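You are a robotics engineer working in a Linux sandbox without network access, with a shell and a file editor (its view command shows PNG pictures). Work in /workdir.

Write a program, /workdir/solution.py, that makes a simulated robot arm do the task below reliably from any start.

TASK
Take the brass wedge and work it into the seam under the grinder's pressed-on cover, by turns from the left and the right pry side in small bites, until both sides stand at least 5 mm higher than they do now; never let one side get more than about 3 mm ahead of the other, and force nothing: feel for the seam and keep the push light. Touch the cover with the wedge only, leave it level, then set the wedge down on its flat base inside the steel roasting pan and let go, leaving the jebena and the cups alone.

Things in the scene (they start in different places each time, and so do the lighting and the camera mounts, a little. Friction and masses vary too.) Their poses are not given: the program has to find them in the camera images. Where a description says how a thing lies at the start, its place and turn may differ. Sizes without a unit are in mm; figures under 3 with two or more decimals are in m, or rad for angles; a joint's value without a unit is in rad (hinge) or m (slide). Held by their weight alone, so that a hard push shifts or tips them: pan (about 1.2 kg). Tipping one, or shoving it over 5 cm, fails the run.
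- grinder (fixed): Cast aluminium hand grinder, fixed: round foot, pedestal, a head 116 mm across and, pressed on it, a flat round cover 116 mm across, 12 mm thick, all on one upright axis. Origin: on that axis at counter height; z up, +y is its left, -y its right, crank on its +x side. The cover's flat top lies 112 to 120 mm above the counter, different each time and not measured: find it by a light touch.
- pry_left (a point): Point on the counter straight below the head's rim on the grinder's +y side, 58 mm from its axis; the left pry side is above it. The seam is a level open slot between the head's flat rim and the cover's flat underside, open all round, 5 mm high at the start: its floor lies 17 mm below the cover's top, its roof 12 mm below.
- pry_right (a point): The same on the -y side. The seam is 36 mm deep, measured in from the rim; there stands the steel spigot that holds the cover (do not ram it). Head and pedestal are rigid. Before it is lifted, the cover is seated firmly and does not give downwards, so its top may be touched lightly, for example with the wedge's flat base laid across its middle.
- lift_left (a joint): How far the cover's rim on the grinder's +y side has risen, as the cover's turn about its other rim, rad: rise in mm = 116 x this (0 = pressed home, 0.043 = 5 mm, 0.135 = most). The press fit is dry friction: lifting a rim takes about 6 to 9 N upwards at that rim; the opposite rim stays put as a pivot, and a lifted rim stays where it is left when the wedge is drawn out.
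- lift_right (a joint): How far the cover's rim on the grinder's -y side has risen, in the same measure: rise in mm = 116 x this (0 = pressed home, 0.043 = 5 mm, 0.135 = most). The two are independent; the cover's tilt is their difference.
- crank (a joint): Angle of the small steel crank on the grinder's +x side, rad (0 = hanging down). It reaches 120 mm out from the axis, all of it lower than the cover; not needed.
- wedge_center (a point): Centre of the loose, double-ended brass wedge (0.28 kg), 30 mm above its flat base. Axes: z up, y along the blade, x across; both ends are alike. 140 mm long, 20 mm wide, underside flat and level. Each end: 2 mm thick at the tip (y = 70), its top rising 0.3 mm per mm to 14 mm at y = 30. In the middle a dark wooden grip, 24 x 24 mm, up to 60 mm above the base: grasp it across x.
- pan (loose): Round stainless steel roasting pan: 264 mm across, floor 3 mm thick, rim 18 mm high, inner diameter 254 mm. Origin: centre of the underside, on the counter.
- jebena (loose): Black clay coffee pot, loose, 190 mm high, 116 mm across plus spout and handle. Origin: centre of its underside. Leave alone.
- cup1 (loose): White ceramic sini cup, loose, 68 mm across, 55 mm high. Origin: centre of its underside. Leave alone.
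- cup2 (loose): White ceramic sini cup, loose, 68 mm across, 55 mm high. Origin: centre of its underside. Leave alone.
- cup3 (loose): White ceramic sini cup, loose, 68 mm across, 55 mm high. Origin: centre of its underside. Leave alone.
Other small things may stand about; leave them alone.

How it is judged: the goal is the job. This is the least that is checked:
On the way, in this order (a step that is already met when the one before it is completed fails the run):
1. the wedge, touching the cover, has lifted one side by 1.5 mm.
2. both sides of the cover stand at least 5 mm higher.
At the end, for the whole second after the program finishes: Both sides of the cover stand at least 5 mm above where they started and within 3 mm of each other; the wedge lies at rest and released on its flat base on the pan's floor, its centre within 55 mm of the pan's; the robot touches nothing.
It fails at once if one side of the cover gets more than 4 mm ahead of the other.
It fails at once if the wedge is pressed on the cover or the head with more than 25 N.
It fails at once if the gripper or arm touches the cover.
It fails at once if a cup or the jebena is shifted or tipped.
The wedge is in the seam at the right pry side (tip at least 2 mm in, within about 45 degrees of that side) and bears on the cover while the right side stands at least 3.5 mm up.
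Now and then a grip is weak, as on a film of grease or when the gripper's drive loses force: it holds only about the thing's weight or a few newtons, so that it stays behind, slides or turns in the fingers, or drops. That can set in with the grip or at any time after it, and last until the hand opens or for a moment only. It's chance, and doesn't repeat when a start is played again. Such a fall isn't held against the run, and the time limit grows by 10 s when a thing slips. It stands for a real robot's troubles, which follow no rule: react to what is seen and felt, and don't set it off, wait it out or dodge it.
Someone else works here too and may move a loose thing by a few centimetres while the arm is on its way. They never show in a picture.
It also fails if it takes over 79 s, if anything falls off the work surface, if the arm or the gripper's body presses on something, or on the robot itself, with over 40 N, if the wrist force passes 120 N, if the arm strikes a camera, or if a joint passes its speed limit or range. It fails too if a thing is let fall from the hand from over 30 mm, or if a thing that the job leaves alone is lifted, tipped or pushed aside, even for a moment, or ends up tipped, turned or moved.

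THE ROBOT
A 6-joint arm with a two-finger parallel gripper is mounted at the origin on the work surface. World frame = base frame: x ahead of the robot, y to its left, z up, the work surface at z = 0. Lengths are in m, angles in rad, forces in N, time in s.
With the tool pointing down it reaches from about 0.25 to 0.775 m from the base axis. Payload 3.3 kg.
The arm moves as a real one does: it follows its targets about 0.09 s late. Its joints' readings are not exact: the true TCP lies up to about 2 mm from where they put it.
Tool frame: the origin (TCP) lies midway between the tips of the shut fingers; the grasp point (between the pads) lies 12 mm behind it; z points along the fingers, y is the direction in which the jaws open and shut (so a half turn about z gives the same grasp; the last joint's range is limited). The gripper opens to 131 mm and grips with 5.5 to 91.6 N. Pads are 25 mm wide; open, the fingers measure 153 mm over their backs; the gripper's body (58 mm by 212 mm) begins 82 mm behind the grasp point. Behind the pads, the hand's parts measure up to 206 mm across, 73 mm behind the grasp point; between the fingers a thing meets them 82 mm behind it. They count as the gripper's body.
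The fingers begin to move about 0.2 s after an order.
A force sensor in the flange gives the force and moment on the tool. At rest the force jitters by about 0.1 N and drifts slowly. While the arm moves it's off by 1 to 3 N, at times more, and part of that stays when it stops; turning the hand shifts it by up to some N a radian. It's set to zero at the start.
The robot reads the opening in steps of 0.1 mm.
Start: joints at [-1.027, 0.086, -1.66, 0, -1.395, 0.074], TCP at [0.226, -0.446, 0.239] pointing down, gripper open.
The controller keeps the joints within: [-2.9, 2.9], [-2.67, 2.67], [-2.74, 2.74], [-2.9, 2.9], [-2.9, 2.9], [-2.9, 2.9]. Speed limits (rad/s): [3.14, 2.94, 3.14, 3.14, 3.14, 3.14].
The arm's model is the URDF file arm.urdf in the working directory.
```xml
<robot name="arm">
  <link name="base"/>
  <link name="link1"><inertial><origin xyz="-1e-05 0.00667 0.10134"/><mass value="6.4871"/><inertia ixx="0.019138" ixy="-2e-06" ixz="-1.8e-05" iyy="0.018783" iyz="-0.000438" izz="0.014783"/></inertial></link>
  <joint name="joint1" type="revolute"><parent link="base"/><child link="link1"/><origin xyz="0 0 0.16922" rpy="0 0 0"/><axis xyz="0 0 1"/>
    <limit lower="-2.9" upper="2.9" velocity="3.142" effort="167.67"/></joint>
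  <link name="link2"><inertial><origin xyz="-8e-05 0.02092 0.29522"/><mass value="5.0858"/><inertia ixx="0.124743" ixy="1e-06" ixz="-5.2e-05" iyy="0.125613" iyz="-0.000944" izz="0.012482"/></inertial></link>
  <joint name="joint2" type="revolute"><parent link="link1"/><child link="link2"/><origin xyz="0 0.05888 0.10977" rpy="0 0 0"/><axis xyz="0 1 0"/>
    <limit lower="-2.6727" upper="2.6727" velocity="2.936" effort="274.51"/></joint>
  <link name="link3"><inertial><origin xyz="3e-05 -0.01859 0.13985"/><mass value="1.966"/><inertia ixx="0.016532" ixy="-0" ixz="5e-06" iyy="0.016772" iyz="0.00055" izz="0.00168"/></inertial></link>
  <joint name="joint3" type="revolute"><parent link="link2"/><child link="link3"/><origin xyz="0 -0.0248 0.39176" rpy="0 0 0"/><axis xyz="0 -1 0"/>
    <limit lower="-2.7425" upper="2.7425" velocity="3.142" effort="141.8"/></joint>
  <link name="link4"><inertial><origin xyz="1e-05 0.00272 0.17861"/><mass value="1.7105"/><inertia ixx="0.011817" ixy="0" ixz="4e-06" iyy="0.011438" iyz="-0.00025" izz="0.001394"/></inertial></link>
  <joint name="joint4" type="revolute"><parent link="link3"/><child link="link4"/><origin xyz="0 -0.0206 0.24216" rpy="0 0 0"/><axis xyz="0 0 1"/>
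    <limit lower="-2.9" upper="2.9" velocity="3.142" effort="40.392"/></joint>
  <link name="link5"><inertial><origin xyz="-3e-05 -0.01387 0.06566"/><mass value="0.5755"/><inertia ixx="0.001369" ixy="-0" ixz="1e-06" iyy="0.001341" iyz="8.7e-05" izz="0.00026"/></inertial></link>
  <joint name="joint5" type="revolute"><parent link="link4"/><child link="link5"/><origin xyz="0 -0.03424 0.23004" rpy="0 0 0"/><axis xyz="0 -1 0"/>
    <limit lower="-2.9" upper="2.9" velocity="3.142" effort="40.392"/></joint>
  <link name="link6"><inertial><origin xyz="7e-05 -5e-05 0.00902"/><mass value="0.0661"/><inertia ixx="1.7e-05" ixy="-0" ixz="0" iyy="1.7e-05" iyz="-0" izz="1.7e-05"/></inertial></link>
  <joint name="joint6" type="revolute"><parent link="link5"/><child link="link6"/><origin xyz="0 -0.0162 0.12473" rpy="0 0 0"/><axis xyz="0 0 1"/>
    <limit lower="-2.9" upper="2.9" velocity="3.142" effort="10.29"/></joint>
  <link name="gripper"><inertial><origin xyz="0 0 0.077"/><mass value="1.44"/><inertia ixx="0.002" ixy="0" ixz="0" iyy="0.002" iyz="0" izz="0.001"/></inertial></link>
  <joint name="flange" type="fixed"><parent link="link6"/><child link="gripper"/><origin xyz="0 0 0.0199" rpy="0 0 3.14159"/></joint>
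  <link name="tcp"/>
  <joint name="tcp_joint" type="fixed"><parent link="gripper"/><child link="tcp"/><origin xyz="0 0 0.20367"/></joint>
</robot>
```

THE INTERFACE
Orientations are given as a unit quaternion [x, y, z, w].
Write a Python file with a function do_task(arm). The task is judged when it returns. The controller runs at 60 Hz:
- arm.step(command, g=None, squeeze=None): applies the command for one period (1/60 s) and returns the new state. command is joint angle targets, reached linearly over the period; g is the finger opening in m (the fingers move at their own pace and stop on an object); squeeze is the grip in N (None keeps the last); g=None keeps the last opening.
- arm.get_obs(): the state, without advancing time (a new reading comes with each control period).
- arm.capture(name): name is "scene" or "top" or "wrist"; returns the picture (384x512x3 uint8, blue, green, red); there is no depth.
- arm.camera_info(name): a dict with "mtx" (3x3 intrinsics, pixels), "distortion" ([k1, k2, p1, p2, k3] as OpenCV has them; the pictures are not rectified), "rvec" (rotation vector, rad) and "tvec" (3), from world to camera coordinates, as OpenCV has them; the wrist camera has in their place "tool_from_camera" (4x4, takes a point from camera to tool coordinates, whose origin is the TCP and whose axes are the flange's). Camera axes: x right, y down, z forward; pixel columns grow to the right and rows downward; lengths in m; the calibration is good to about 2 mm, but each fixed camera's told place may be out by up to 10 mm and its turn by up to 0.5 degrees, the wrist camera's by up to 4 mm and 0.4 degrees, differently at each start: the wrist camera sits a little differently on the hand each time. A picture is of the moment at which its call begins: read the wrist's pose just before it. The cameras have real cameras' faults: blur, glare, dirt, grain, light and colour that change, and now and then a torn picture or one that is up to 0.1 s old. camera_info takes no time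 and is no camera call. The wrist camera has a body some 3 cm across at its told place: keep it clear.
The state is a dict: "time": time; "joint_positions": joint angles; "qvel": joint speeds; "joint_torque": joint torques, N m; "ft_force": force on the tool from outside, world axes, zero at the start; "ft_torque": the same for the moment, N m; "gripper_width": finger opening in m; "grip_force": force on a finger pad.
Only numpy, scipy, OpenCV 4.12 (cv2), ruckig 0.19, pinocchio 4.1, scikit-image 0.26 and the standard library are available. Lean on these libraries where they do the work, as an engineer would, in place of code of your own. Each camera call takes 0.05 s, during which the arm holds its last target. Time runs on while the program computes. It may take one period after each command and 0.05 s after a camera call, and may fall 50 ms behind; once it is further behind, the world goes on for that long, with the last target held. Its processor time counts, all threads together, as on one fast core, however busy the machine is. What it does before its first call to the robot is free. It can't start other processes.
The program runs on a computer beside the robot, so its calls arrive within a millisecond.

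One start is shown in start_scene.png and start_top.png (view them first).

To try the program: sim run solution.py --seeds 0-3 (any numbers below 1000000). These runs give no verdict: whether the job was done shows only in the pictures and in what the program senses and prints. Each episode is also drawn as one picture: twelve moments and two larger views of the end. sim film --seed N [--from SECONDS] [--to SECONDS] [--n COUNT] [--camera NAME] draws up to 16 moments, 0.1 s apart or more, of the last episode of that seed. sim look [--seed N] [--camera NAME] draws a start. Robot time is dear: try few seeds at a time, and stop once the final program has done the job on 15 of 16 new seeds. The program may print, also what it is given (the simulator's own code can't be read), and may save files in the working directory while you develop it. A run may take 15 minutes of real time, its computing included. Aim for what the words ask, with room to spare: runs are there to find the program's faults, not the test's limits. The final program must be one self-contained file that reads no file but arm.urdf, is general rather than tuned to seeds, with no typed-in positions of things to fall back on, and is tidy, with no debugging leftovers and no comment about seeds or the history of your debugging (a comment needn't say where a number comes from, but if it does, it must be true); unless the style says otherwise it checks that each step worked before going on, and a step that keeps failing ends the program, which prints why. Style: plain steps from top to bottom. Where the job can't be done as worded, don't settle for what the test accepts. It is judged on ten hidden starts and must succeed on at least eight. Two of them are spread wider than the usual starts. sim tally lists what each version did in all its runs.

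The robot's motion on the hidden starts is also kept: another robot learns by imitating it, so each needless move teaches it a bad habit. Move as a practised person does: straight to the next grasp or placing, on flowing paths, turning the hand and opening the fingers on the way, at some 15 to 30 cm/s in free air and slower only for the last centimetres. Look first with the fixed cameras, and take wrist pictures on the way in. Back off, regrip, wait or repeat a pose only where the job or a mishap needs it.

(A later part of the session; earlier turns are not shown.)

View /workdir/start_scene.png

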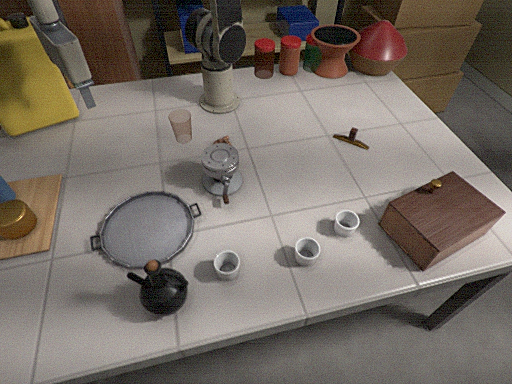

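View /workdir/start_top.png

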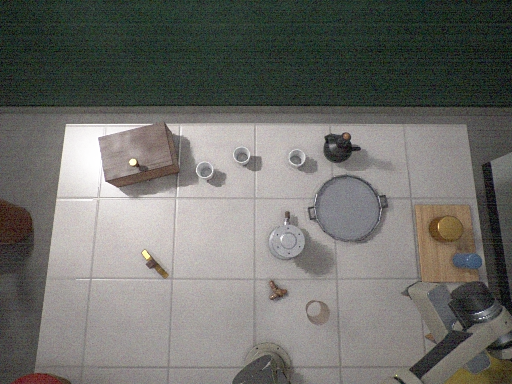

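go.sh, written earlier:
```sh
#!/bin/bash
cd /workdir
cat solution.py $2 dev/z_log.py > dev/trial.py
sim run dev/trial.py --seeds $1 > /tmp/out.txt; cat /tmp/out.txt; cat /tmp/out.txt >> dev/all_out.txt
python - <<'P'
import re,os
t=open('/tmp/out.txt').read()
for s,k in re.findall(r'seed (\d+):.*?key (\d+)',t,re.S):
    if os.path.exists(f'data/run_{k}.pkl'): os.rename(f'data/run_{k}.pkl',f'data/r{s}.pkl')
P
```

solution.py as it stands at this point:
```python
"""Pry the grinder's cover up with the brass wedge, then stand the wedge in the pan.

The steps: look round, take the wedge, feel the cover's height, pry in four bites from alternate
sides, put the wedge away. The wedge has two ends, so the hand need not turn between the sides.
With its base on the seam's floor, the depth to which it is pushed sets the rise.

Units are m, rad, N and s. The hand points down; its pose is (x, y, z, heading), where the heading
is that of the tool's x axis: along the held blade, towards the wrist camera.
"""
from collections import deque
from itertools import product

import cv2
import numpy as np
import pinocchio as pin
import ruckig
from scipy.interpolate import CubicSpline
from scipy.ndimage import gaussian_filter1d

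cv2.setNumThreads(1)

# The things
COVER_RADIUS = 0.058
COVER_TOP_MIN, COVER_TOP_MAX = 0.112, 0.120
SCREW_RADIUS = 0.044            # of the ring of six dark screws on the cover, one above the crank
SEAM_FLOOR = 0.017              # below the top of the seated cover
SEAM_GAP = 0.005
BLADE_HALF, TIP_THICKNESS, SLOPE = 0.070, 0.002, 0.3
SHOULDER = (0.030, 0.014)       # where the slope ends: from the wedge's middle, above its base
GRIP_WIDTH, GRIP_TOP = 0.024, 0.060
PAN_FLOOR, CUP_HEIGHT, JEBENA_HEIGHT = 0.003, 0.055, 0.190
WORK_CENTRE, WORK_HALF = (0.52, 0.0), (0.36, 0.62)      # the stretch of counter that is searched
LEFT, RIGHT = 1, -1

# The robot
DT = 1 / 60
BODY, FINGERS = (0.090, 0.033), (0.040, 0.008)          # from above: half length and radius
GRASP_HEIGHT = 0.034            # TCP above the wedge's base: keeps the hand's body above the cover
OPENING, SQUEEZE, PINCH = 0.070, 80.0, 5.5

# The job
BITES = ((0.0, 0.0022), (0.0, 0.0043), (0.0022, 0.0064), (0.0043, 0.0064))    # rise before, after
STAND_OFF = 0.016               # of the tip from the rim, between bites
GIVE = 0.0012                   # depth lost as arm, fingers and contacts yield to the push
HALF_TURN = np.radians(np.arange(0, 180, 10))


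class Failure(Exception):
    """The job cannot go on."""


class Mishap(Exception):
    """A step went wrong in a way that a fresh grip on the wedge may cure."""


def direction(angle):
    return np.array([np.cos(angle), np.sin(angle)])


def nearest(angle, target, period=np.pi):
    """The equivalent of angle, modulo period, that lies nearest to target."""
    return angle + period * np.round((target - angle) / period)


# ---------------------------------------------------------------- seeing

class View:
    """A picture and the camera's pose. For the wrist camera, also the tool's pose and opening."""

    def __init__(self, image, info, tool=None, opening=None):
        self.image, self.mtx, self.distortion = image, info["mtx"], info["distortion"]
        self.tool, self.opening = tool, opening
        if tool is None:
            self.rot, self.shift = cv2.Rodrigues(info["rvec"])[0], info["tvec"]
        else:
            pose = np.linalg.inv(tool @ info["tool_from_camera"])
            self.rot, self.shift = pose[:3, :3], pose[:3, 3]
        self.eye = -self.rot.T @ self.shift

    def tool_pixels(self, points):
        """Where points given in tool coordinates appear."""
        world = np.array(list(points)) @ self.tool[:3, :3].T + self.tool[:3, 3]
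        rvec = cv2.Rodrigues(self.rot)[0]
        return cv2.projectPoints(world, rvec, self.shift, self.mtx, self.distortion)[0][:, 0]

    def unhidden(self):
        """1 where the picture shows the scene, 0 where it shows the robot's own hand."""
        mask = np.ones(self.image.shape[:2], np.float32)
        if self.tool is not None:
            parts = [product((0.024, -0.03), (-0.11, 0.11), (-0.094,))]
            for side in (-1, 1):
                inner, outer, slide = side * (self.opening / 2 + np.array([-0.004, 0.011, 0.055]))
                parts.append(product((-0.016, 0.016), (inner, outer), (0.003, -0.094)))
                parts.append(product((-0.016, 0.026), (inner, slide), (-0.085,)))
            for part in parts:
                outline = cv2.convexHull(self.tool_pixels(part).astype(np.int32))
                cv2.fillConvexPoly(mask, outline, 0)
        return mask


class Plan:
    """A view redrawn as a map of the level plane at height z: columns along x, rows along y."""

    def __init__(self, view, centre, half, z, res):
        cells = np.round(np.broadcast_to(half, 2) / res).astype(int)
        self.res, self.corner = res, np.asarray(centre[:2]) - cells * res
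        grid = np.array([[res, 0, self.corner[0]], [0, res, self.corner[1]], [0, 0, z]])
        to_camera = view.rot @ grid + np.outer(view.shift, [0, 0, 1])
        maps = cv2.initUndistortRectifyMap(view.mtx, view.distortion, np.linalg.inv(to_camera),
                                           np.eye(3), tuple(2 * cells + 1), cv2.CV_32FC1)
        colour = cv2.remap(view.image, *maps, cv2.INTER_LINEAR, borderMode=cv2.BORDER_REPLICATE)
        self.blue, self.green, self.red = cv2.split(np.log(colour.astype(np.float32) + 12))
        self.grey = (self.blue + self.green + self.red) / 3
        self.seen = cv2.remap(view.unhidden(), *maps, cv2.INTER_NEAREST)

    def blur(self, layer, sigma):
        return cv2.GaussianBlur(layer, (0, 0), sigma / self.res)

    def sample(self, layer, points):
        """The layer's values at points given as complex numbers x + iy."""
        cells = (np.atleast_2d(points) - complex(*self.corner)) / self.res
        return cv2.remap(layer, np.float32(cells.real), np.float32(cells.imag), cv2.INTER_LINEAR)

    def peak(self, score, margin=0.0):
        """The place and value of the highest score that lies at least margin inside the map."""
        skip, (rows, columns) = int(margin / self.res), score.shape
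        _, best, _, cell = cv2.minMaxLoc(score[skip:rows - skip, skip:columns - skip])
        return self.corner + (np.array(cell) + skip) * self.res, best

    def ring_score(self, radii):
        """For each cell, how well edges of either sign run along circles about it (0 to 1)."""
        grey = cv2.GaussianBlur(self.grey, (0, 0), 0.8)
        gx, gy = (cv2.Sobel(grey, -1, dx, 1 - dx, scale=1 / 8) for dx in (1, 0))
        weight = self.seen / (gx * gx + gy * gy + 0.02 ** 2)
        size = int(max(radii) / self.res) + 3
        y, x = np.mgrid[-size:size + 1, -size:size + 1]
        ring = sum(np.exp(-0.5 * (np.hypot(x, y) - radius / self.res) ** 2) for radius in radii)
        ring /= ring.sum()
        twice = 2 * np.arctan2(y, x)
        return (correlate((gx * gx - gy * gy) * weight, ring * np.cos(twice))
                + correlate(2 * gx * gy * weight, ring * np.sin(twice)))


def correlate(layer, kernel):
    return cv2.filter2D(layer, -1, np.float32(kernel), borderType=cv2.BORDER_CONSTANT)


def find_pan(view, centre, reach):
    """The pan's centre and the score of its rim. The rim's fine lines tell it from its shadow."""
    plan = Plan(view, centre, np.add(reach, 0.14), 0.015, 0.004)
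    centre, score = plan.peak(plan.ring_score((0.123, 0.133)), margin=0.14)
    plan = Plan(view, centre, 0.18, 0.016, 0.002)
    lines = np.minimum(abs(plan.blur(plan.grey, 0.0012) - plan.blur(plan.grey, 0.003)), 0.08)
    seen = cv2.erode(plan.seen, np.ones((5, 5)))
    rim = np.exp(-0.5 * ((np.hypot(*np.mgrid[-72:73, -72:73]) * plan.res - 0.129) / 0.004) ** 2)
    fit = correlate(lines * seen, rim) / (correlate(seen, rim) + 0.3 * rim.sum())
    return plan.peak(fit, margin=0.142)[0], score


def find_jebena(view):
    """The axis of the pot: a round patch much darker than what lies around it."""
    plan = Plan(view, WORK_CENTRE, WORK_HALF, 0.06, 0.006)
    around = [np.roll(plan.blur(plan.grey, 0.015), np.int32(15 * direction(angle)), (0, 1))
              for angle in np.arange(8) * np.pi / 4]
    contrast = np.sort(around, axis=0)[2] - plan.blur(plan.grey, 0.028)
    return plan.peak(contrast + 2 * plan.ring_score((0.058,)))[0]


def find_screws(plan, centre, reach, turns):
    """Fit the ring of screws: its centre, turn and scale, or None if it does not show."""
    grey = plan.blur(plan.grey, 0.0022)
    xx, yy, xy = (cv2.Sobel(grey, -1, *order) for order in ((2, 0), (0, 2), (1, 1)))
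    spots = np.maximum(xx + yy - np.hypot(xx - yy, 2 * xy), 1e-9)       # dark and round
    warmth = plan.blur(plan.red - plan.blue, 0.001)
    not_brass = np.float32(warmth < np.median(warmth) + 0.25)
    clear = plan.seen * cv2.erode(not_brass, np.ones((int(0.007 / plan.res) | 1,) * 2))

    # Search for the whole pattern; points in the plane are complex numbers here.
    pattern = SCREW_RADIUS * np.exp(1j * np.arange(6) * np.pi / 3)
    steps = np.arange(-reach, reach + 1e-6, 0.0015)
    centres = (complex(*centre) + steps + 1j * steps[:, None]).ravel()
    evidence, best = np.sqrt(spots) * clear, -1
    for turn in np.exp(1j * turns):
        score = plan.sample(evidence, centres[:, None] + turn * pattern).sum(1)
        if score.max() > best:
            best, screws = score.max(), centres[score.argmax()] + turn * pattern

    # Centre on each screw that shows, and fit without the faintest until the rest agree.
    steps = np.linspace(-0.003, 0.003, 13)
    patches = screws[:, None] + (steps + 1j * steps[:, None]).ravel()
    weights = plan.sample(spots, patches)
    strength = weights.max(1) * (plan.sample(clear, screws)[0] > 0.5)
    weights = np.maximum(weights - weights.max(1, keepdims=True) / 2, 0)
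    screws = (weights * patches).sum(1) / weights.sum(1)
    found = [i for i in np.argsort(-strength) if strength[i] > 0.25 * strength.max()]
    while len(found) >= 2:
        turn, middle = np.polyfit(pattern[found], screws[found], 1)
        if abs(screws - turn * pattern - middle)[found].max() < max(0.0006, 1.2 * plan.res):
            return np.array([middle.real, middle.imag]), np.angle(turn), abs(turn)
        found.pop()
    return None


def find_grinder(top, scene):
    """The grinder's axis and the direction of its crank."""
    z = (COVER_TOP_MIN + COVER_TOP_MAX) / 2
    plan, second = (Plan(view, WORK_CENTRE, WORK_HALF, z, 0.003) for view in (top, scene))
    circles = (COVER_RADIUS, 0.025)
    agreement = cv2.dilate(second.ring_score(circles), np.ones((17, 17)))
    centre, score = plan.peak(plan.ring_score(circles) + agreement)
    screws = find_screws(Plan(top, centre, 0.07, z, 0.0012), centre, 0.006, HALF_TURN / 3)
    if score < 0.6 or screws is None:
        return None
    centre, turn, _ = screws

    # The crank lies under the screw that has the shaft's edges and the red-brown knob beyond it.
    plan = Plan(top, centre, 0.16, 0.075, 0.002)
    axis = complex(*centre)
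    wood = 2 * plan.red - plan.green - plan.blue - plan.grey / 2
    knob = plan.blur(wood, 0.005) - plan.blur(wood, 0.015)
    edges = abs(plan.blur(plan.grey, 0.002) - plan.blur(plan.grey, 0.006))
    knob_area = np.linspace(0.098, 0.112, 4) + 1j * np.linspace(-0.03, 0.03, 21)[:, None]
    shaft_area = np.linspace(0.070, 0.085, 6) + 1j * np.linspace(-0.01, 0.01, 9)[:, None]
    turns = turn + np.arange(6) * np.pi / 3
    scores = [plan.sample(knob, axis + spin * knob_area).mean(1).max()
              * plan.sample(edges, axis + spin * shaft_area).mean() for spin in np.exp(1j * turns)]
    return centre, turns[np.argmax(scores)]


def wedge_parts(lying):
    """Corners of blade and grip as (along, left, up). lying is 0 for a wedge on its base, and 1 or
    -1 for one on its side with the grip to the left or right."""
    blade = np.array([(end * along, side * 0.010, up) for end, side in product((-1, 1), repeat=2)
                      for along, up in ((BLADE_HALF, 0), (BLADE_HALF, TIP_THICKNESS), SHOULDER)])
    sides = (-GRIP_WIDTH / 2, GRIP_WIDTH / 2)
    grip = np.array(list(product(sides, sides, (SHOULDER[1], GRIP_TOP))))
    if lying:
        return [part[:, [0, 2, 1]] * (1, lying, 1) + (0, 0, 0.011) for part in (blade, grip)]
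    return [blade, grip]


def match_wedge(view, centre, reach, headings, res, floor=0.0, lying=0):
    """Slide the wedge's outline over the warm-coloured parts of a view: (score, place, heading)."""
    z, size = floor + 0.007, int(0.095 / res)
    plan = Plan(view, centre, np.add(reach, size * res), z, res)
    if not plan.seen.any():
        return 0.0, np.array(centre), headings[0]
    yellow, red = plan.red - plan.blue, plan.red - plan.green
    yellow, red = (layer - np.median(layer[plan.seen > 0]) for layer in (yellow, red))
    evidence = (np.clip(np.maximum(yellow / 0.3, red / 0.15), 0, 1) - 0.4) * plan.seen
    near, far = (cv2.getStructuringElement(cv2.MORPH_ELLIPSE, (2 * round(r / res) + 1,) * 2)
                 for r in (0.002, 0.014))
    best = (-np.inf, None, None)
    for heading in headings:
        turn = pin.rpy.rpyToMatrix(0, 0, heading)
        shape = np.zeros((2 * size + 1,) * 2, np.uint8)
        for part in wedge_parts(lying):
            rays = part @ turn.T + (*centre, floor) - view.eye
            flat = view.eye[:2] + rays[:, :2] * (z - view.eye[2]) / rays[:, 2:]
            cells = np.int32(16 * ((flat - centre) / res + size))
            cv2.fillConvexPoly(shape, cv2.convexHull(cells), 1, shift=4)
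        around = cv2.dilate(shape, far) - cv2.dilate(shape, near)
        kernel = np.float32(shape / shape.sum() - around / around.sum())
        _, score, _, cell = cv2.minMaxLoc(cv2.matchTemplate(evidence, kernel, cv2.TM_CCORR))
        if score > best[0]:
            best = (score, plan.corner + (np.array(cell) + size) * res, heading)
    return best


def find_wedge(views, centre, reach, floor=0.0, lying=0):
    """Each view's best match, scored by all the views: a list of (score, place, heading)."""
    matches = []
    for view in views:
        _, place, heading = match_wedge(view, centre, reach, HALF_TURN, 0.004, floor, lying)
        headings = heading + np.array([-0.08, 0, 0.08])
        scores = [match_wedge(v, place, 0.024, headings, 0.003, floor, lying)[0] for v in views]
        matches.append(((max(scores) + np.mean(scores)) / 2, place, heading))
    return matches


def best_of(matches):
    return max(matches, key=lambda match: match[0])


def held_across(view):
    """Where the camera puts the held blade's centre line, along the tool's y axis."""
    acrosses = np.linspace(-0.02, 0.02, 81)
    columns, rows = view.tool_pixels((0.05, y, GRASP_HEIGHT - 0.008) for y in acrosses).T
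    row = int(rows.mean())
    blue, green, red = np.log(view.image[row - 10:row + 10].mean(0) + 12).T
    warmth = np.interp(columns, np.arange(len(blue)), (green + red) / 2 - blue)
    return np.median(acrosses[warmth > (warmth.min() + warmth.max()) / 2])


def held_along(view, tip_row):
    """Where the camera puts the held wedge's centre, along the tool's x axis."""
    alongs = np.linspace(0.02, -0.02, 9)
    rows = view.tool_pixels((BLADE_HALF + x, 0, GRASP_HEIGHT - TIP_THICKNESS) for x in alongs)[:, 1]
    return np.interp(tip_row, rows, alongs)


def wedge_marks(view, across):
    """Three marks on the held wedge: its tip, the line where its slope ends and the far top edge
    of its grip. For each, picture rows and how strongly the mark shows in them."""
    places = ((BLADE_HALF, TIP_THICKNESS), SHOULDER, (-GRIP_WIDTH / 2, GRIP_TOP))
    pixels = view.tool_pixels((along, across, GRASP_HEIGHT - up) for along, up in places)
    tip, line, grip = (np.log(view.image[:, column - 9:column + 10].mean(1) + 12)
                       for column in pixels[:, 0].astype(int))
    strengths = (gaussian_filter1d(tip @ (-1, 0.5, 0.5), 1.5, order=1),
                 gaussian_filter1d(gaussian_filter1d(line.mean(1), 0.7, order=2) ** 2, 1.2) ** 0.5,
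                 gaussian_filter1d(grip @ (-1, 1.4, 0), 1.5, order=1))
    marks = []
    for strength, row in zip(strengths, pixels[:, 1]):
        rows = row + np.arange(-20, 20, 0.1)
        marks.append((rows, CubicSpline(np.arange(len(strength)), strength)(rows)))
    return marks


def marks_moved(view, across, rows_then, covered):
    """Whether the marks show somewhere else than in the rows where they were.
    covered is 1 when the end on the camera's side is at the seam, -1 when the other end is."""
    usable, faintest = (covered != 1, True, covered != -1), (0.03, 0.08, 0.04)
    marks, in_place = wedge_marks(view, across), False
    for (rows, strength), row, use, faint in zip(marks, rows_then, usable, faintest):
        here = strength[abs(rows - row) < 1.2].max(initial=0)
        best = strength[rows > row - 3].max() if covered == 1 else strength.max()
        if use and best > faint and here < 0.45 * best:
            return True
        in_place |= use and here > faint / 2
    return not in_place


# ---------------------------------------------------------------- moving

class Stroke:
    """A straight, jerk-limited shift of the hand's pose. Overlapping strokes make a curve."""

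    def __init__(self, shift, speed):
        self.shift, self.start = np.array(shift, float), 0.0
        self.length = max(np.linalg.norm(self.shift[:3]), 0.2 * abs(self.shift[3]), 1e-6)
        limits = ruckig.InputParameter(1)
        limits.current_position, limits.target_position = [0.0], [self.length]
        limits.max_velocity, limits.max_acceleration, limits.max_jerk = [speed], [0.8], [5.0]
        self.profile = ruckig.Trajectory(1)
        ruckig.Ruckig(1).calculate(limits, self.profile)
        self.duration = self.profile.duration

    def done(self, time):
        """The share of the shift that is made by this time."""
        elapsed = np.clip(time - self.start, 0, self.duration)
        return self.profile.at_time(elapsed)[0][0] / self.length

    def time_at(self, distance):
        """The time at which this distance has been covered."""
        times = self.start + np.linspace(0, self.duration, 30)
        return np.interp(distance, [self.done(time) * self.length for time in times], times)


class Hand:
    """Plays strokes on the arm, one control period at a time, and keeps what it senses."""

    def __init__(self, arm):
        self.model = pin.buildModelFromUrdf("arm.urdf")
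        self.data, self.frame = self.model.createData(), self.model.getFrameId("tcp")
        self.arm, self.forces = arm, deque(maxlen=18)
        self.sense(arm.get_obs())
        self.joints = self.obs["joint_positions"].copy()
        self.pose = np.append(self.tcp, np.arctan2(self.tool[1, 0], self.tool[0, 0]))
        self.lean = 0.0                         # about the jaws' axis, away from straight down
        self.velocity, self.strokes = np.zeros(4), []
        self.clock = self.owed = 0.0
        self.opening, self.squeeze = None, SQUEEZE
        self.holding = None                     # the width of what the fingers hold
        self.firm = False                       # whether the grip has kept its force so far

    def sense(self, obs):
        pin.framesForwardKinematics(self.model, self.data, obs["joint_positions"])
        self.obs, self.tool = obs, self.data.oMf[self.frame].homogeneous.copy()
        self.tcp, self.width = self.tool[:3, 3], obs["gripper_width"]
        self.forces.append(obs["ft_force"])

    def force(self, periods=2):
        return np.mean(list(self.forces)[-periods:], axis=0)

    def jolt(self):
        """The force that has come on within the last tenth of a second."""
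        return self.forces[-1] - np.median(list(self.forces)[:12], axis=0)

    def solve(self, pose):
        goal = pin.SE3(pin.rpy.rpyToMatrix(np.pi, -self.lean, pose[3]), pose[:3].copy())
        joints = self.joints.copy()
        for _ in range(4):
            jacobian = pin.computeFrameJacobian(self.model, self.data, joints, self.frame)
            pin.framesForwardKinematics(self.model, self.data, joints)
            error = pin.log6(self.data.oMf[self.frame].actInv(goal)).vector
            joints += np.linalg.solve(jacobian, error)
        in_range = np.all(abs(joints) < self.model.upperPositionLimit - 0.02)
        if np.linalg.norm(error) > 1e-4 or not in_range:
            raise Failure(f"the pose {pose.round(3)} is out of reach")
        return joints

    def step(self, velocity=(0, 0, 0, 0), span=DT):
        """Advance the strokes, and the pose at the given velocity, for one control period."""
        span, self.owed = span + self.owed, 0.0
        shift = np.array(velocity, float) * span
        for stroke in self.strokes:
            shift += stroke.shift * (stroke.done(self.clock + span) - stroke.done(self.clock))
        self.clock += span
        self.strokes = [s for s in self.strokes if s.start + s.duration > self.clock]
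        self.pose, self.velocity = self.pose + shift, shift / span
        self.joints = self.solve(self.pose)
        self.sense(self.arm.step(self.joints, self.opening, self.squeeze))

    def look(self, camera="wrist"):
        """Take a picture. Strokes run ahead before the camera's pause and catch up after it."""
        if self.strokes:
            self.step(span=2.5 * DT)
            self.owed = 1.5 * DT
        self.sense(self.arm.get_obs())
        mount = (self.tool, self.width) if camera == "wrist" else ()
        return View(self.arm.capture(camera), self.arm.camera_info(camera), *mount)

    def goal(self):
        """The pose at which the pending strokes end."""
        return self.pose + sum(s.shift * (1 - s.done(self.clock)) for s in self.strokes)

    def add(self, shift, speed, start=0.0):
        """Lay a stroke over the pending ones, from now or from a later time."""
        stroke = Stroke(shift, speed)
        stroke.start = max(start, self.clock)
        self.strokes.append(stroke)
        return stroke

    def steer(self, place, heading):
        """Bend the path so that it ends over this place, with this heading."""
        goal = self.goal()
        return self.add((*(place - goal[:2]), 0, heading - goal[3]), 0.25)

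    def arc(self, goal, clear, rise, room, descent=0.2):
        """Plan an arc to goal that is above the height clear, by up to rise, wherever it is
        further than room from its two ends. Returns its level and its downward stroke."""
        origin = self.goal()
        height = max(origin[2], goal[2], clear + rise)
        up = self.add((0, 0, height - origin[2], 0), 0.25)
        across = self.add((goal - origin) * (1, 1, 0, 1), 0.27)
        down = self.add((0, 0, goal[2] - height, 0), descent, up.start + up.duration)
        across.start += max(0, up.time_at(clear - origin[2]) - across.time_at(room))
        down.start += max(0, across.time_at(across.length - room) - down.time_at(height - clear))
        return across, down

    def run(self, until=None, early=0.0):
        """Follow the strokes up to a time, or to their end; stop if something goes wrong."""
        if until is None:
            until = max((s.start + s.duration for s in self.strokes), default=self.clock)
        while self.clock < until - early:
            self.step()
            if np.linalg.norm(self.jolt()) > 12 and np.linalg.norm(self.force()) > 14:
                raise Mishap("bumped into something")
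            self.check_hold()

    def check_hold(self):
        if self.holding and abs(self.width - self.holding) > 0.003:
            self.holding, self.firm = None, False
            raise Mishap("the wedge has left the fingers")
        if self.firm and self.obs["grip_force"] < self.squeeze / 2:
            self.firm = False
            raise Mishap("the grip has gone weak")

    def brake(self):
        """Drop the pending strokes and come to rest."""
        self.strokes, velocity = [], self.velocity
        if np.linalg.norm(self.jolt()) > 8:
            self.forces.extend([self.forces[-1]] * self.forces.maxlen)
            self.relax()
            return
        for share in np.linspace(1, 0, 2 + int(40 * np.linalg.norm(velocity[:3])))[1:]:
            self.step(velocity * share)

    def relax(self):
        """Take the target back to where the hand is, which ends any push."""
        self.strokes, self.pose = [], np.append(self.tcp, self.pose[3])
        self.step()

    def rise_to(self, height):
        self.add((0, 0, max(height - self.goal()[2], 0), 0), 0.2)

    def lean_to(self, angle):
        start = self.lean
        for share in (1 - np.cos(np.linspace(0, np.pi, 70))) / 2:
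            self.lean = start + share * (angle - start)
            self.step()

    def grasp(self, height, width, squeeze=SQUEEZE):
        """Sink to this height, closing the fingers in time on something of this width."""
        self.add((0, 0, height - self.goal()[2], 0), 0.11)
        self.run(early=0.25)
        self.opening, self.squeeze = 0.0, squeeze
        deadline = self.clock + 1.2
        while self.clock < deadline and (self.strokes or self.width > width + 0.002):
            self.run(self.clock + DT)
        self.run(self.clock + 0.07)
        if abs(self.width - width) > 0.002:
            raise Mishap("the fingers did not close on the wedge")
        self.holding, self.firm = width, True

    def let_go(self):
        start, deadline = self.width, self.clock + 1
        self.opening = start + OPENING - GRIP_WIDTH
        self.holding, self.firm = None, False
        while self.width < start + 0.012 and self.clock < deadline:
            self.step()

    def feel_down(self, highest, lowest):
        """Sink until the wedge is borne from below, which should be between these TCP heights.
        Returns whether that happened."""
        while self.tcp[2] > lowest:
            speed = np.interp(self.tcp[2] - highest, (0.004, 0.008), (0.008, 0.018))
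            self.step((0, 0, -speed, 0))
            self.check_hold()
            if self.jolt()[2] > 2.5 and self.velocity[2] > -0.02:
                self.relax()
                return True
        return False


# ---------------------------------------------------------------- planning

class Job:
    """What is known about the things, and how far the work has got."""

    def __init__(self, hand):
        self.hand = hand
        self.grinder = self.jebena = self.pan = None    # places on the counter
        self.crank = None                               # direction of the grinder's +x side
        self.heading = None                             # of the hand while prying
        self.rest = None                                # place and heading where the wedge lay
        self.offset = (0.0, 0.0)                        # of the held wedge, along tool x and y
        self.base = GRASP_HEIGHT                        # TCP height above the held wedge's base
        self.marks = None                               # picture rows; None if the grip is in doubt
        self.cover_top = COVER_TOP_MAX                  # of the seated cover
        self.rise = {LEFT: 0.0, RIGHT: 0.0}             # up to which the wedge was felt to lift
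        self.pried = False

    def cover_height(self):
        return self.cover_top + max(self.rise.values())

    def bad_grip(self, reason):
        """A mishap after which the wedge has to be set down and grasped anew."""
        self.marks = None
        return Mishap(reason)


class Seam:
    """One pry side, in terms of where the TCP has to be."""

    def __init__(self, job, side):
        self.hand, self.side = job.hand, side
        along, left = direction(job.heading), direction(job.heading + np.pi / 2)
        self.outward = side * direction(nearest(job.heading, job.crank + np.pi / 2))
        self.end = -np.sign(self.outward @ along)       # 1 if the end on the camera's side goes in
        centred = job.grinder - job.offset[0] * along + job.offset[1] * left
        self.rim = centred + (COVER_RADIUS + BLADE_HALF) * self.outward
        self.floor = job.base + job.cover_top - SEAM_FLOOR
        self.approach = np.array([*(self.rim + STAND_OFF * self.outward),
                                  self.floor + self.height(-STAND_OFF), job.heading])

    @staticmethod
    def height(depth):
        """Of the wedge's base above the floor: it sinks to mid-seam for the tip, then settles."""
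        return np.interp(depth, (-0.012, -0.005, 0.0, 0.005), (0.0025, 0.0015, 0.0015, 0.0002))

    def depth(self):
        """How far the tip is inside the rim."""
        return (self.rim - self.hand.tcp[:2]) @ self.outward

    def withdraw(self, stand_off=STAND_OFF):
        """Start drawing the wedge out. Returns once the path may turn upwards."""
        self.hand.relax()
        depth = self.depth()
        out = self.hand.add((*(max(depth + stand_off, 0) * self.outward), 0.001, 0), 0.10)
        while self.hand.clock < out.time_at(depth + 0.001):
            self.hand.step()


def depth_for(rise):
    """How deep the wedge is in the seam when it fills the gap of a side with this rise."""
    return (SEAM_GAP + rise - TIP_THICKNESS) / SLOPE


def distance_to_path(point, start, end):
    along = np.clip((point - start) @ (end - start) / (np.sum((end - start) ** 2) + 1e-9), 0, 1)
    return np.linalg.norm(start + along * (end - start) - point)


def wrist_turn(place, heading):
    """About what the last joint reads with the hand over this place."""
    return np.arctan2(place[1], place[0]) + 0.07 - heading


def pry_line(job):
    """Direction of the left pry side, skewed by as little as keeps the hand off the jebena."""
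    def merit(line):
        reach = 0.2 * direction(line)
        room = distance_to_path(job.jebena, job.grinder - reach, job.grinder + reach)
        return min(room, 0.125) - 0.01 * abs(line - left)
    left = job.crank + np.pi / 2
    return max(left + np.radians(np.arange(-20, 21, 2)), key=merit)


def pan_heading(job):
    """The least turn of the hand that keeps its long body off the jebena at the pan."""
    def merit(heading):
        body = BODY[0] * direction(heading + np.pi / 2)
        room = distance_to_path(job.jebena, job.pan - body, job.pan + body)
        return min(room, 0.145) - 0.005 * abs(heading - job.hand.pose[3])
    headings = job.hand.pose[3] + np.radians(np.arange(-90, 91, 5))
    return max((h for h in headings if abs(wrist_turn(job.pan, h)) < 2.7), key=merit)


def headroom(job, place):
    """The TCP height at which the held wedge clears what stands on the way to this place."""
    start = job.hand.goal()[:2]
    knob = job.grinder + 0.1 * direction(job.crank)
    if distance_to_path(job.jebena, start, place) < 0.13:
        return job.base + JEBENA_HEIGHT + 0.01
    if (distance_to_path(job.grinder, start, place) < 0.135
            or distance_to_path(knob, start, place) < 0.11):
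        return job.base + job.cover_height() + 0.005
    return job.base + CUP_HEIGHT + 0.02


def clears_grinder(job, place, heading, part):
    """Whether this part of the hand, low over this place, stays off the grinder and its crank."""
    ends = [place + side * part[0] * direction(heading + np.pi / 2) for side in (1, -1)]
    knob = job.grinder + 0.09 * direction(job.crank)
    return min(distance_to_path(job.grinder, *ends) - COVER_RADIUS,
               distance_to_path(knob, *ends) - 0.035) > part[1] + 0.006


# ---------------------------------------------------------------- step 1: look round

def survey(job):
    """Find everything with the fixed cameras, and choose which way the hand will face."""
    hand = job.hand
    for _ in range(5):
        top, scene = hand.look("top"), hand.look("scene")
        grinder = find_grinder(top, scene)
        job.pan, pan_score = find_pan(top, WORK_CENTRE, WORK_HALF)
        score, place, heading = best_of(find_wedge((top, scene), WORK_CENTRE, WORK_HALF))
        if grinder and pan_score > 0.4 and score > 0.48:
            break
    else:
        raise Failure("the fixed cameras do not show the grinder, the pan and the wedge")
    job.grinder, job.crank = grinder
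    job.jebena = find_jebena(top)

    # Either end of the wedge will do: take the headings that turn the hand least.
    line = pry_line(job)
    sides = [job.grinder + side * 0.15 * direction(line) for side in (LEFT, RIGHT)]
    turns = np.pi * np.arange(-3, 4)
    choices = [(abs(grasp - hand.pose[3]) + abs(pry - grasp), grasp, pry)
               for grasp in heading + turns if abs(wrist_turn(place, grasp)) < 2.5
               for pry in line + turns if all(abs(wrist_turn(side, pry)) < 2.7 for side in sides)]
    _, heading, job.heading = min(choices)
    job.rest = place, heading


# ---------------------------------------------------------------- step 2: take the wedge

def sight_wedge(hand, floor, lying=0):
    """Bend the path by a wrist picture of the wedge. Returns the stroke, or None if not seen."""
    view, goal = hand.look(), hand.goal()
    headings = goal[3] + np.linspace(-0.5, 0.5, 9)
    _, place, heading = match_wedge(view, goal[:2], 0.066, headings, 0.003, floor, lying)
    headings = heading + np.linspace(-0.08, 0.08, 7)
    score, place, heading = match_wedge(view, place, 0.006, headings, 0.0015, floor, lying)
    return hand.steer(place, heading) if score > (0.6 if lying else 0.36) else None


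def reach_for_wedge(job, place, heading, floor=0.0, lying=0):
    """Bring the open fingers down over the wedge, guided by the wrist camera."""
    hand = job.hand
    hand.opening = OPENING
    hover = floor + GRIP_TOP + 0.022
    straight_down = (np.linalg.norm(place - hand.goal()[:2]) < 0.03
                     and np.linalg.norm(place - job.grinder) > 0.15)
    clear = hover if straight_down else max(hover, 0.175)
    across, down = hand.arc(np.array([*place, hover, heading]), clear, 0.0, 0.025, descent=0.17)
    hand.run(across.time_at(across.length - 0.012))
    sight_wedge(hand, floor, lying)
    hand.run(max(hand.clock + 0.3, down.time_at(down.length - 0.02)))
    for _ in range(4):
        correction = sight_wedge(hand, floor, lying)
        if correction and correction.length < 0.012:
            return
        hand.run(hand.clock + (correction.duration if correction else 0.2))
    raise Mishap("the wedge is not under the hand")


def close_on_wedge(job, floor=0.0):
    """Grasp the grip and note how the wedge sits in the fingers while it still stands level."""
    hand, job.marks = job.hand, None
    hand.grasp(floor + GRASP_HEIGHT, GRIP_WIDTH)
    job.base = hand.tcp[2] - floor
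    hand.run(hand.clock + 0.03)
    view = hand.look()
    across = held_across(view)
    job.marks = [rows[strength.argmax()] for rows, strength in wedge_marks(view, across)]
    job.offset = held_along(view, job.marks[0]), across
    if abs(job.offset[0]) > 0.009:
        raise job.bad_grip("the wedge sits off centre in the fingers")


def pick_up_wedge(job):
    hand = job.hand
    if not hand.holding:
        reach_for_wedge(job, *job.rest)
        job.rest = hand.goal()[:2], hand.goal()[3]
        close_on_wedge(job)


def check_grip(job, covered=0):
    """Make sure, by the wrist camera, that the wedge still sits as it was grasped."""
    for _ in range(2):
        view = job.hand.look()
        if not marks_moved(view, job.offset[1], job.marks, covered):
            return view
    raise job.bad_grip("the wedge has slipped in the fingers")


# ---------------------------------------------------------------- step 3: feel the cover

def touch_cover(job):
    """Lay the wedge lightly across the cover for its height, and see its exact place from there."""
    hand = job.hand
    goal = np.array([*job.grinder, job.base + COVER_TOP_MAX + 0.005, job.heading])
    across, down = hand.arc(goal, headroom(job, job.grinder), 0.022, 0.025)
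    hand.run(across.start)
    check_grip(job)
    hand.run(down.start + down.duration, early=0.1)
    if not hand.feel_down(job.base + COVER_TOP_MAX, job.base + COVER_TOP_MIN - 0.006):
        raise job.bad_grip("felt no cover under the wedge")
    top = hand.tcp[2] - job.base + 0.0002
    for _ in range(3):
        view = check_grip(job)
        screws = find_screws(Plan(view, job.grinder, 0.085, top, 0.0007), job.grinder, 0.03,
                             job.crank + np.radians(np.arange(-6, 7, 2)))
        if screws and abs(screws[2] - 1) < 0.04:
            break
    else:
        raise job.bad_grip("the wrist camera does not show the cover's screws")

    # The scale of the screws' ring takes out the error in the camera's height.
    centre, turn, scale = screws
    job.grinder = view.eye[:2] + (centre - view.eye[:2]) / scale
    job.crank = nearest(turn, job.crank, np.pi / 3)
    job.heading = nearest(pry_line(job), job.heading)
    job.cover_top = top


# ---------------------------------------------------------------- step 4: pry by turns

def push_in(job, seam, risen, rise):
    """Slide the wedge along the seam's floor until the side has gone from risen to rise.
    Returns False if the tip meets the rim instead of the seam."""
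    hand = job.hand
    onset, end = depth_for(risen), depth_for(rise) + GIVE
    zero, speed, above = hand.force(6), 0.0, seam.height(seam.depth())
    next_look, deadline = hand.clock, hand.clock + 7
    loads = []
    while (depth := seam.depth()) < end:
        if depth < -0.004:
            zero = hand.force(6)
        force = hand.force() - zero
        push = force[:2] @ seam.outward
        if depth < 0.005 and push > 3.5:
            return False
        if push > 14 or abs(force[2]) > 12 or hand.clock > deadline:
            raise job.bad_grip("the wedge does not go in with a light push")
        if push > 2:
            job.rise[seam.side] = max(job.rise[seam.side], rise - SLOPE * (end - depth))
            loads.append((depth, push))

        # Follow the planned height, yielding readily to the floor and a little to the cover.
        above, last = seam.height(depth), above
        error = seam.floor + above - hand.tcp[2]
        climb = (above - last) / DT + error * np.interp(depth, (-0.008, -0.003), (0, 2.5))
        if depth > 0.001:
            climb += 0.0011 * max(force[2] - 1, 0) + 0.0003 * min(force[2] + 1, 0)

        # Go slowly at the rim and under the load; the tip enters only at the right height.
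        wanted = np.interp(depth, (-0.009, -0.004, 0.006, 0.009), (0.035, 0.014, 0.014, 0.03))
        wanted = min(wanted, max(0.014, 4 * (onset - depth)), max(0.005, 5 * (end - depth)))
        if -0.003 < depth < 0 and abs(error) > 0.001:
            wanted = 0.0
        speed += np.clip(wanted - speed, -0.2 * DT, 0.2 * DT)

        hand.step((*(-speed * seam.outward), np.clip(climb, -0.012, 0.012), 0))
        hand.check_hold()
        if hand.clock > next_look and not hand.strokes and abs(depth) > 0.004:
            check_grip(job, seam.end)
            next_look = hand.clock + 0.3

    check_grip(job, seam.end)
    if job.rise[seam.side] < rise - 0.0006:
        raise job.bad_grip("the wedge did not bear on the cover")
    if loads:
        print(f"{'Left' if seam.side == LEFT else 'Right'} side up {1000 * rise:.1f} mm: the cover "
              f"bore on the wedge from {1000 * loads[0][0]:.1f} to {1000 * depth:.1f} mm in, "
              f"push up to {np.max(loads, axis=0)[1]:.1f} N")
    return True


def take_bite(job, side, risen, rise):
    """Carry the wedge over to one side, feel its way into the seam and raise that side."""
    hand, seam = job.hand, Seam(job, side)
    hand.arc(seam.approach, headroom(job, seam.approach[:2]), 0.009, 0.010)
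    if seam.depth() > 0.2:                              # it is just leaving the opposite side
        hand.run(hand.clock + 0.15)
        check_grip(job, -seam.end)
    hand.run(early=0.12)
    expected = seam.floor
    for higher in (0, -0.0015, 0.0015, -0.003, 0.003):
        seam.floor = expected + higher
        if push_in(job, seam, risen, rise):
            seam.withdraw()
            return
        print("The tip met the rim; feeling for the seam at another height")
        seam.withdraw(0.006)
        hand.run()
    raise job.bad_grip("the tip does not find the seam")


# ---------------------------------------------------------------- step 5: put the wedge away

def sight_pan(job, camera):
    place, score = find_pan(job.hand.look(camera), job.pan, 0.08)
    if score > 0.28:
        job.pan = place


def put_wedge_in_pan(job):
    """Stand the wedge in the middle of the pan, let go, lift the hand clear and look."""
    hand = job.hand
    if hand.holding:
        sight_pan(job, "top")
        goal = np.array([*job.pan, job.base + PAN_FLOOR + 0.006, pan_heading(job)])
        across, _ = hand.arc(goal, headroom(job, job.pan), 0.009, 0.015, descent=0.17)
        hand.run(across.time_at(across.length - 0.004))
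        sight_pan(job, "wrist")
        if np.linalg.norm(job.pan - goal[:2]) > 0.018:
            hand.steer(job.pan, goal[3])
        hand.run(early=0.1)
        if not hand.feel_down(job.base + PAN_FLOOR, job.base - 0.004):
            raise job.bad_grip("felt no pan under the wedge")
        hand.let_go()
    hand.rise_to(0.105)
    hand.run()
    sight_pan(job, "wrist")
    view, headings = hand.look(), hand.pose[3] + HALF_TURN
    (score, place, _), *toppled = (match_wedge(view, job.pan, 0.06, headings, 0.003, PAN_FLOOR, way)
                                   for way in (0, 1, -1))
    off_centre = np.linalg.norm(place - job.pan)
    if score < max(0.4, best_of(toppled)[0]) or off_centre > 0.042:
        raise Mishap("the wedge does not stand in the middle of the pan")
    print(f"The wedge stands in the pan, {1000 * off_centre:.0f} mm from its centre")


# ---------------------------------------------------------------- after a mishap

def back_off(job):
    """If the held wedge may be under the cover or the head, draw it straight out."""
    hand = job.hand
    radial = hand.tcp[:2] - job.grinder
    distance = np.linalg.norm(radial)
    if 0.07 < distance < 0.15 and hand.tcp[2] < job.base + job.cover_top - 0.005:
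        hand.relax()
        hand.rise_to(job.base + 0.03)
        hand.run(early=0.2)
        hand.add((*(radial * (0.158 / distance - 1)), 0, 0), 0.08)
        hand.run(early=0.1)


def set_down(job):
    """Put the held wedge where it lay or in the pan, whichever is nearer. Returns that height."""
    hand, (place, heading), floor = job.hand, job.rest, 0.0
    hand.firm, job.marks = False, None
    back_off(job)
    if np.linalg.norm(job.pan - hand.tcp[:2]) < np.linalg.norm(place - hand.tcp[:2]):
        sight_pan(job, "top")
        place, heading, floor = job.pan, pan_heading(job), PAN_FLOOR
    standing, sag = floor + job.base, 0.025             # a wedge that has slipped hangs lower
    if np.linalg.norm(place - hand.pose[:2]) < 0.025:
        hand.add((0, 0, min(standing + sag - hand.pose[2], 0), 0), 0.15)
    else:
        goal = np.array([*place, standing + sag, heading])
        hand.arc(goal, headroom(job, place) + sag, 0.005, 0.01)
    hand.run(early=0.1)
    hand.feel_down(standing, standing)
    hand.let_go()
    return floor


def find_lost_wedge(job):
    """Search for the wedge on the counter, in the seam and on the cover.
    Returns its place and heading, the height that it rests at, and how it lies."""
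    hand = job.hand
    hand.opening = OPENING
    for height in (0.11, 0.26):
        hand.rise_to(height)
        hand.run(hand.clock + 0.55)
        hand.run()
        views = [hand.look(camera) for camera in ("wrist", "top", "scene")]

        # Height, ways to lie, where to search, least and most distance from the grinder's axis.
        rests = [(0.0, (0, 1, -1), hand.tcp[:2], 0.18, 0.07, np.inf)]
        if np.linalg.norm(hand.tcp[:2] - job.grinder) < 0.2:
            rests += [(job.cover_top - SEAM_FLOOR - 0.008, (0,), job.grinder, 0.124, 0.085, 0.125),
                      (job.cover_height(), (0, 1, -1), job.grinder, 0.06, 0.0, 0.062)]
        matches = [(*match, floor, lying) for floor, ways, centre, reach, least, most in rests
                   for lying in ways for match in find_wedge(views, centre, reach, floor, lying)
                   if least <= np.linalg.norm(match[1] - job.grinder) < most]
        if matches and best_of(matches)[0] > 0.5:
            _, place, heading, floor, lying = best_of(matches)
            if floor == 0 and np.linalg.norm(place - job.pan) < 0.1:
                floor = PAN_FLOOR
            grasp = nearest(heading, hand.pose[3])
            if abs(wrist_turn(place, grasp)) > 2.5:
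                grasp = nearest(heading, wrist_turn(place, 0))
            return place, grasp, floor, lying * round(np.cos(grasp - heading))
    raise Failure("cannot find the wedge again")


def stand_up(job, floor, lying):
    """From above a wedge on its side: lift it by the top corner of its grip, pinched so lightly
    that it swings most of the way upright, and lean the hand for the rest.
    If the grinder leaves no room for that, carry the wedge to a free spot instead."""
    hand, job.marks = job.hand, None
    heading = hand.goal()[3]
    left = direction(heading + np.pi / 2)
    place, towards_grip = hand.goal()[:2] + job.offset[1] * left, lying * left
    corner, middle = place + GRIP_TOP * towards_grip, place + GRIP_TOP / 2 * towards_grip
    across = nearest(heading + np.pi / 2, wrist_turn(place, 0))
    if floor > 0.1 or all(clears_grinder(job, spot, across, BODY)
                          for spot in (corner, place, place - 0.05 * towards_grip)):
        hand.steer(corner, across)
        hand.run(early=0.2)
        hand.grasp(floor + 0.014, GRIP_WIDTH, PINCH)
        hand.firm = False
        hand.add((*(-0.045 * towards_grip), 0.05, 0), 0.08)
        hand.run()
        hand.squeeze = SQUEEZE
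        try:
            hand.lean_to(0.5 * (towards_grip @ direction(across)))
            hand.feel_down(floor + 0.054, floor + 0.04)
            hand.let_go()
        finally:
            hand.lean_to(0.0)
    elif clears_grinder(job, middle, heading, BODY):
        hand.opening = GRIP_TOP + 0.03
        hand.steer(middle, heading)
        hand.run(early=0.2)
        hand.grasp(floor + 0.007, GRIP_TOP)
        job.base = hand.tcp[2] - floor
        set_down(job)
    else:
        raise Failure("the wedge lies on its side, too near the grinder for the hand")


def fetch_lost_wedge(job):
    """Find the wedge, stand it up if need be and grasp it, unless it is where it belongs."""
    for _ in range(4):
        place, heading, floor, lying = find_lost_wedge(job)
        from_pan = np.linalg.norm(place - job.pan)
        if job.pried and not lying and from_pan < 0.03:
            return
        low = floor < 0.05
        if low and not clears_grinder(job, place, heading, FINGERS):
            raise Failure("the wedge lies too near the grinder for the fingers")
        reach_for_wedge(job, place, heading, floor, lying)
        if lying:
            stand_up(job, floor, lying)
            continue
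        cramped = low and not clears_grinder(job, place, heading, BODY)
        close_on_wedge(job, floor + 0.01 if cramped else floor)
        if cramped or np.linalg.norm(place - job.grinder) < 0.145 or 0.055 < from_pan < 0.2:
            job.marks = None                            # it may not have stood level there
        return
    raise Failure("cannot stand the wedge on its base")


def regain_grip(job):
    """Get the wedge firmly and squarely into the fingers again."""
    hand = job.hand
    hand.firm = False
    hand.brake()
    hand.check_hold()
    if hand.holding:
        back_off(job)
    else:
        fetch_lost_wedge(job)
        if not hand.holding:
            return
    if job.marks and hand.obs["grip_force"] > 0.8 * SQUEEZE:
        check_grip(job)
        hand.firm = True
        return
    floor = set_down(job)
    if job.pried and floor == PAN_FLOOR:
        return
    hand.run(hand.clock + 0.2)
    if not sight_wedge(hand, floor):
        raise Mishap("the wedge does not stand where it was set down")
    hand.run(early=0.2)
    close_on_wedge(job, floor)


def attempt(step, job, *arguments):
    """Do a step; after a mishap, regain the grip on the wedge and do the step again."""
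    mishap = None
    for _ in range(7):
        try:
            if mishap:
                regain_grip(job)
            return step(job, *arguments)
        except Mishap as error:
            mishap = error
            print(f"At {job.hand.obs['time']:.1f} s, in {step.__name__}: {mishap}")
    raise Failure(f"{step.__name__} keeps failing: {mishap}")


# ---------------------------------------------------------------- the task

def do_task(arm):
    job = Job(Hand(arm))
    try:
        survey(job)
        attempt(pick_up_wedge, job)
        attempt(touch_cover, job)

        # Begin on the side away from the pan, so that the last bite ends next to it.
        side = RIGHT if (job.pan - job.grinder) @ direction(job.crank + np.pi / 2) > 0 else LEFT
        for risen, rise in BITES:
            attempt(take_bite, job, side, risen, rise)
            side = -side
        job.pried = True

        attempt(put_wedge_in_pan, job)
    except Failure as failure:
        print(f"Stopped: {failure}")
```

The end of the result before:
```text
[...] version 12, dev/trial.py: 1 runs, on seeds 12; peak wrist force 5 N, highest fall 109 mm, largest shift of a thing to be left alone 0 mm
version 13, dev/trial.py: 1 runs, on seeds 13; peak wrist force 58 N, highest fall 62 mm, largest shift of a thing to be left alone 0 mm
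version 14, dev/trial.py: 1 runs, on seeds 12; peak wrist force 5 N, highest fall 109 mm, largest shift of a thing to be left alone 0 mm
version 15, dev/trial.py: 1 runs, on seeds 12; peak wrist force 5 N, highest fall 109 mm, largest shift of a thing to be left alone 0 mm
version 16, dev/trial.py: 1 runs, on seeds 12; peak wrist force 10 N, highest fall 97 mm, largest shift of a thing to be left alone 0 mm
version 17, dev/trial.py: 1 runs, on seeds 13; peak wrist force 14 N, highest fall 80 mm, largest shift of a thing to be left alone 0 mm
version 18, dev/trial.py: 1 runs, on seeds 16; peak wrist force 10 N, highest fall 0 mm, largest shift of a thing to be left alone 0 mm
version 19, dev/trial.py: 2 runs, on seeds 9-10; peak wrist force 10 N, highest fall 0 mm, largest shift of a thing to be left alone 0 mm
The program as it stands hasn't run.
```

```bash
cd /workdir && cat dev/y_drop.py; cat > dev/y_miss.py <<'E'

_touch = touch_cover
def touch_cover(job):
    _touch(job)
    job.cover_top += 0.003
    print('INJECT cover_top +3 mm')
touch_cover.__name__ = 'touch_cover'
E
cat dev/y_measure.py; cat dev/y_miss.py dev/y_measure.py > dev/y_tmp2.py; dev/go.sh 14 dev/y_tmp2.py
```

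```bash
cd /workdir && dev/go.sh 15 dev/y_weak.py
```

```text

_survey, _step = survey, Hand.step
JOB = []; UNTIL = [0]
def survey(job): JOB.append(job); _survey(job)
def _dist(j): return np.linalg.norm(j.hand.tcp[:2] - j.grinder)
def _speed(j): return np.linalg.norm(j.hand.velocity[:2])
CASES = dict(
    carry=lambda j: _speed(j) > 0.15 and j.hand.tcp[2] > 0.12 and _dist(j) > 0.2,
    lift=lambda j: j.hand.velocity[2] > 0.05 and j.hand.tcp[2] < 0.06,
    touch=lambda j: _dist(j) < 0.01 and _speed(j) < 0.01,
    front=lambda j: 0.135 < _dist(j) < 0.14 and 0.01 < _speed(j) < 0.04 and j.hand.tcp[2] < 0.145,
    seam=lambda j: max(j.rise.values()) > 0.003 and 0.09 < _dist(j) < 0.11 and _speed(j) < 0.02,
    cross=lambda j: max(j.rise.values()) > 0.002 and _dist(j) < 0.11 and _speed(j) > 0.2,
    cross2=lambda j: max(j.rise.values()) > 0.002 and _dist(j) < 0.02 and _speed(j) > 0.2,
    pan=lambda j: min(j.rise.values()) > 0.006 and _speed(j) > 0.15,
)
def step(self, *a, **k):
    j = JOB[0] if JOB else None
    if j and DROPS and self.firm and j.marks is not None and CASES[DROPS[0]](j):
        print('INJECT', DROPS.pop(0), self.obs['time']); UNTIL[0] = self.clock + 0.25
    keep = self.opening
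    if self.clock < UNTIL[0] and keep == 0: self.opening = 0.029
    _step(self, *a, **k); self.opening = keep
Hand.step = step

_put = put_wedge_in_pan
def put_wedge_in_pan(job):
    hand = job.hand
    if not hasattr(job, 'measured'):
        job.measured = True
        near = 1 if Seam(job, 1).depth() > Seam(job, -1).depth() and Seam(job, 1).depth() < 0.1 else -1
        near = 1 if Seam(job, 1).depth() < 0.1 else -1
        for side in (near, -near):
            s = Seam(job, side); z0 = job.base + job.cover_top
            hand.arc(np.array([*(s.rim - 0.005 * s.outward), z0 + 0.012, job.heading]), z0 + 0.012, 0.006, 0.003); hand.run()
            for _ in range(10): hand.step()
            while hand.jolt()[2] < 1.5 and hand.tcp[2] > z0: hand.step((0, 0, -0.005, 0))
            print('MEASURED rise side', side, round((hand.tcp[2] - z0 + 0.0001) * 1e3, 2))
            hand.relax()
    _put(job)
seed 14: ran (42.3 s, 0.23 s of it while the program computed)
  peaks (forces smoothed over 0.04 s; joint_speed as a share of its limit): {'wrist_N': 11.7, 'joint_speed': 0.45}
  printed:
    INJECT cover_top +3 mm
    The tip met the rim; feeling for the seam at another height
    Right side up 2.2 mm: the cover bore on the wedge from 2.0 to 18.6 mm in, push up to 4.3 N
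    The tip met the rim; feeling for the seam at another height
    The tip met the rim; feeling for the seam at another height
    The tip met the rim; feeling for the seam at another height
    Left side up 4.3 mm: the cover bore on the wedge from 10.3 to 25.7 mm in, push up to 5.8 N
    Right side up 6.4 mm: the cover bore on the wedge from 13.2 to 32.7 mm in, push up to 4.8 N
    Left side up 6.4 mm: the cover bore on the wedge from 15.7 to 32.7 mm in, push up to 4.8 N
    MEASURED rise side 1 5.37
    MEASURED rise side -1 5.87
    The wedge stands in the pan, 4 mm from its centre
    key 604589 end 40.9167
seed 14 drawn, picture: /workdir/pics/film_55_14.png
1 run
```

```text
seed 15: ran (41.43 s, 0.22 s of it while the program computed)
  peaks (forces smoothed over 0.04 s; joint_speed as a share of its limit): {'wrist_N': 8.37, 'joint_speed': 0.18}
  printed:
    Right side up 2.2 mm: the cover bore on the wedge from 10.0 to 18.6 mm in, push up to 4.7 N
    INJECT weak 14.4417
    At 14.5 s, in take_bite: the grip has gone weak
    Left side up 4.3 mm: the cover bore on the wedge from 21.9 to 25.6 mm in, push up to 5.3 N
    Right side up 6.4 mm: the cover bore on the wedge from 18.9 to 32.7 mm in, push up to 5.6 N
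    Left side up 6.4 mm: the cover bore on the wedge from 25.9 to 32.8 mm in, push up to 5.2 N
    The wedge stands in the pan, 8 mm from its centre
    key 860974 end 40.025
seed 15 drawn, picture: /workdir/pics/film_56_15.png
1 run
```

```bash
cd /workdir && python - <<'P'
s=open('solution.py').read()
s=s.replace("""        self.rise = {LEFT: 0.0, RIGHT: 0.0}             # up to which the wedge was felt to lift
""","""        self.seam_higher = {LEFT: 0.0, RIGHT: 0.0}      # than the cover's top suggests, as felt
        self.rise = {LEFT: 0.0, RIGHT: 0.0}             # up to which the wedge was felt to lift
""")
s=s.replace("self.floor = job.base + job.cover_top - SEAM_FLOOR\n","self.floor = job.base + job.cover_top - SEAM_FLOOR + job.seam_higher[side]\n")
s=s.replace("""        if push_in(job, seam, risen, rise):
            seam.withdraw()
""","""        if push_in(job, seam, risen, rise):
            job.seam_higher[side] += higher
            seam.withdraw()
""")
open('solution.py','w').write(s)
P
dev/go.sh 14 dev/y_tmp2.py; source dev/run.fn; run 17 "['seam']"
```

```text
seed 14: ran (43.21 s, 0.23 s of it while the program computed)
  peaks (forces smoothed over 0.04 s; joint_speed as a share of its limit): {'wrist_N': 11.68, 'joint_speed': 0.45}
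  printed:
    INJECT cover_top +3 mm
    The tip met the rim; feeling for the seam at another height
    Right side up 2.2 mm: the cover bore on the wedge from 1.7 to 18.6 mm in, push up to 4.5 N
    The tip met the rim; feeling for the seam at another height
    The tip met the rim; feeling for the seam at another height
    The tip met the rim; feeling for the seam at another height
    Left side up 4.3 mm: the cover bore on the wedge from 10.0 to 25.8 mm in, push up to 6.0 N
    Right side up 6.4 mm: the cover bore on the wedge from 17.3 to 32.7 mm in, push up to 4.9 N
    Left side up 6.4 mm: the cover bore on the wedge from 26.1 to 32.7 mm in, push up to 5.4 N
    MEASURED rise side 1 2.85
    MEASURED rise side -1 4.3
    The wedge stands in the pan, 4 mm from its centre
    key 604589 end 41.8083
seed 14 drawn, picture: /workdir/pics/film_57_14.png
1 run
seed 17: ran (38.86 s, 0.47 s of it while the program computed)
  peaks (forces smoothed over 0.04 s; joint_speed as a share of its limit): {'wrist_N': 9.0, 'joint_speed': 0.39}
  printed:
    Right side up 2.2 mm: the cover bore on the wedge from 10.4 to 18.7 mm in, push up to 6.4 N
    INJECT seam 14.65
    At 14.9 s, in take_bite: the grip has gone weak
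    At 14.9 s, in take_bite: the wedge has left the fingers
    Right side up 6.4 mm: the cover bore on the wedge from 18.1 to 32.7 mm in, push up to 5.2 N
    Left side up 6.4 mm: the cover bore on the wedge from 26.6 to 32.9 mm in, push up to 5.1 N
    The wedge stands in the pan, 12 mm from its centre
    key 913262 end 37.4
1 run
```

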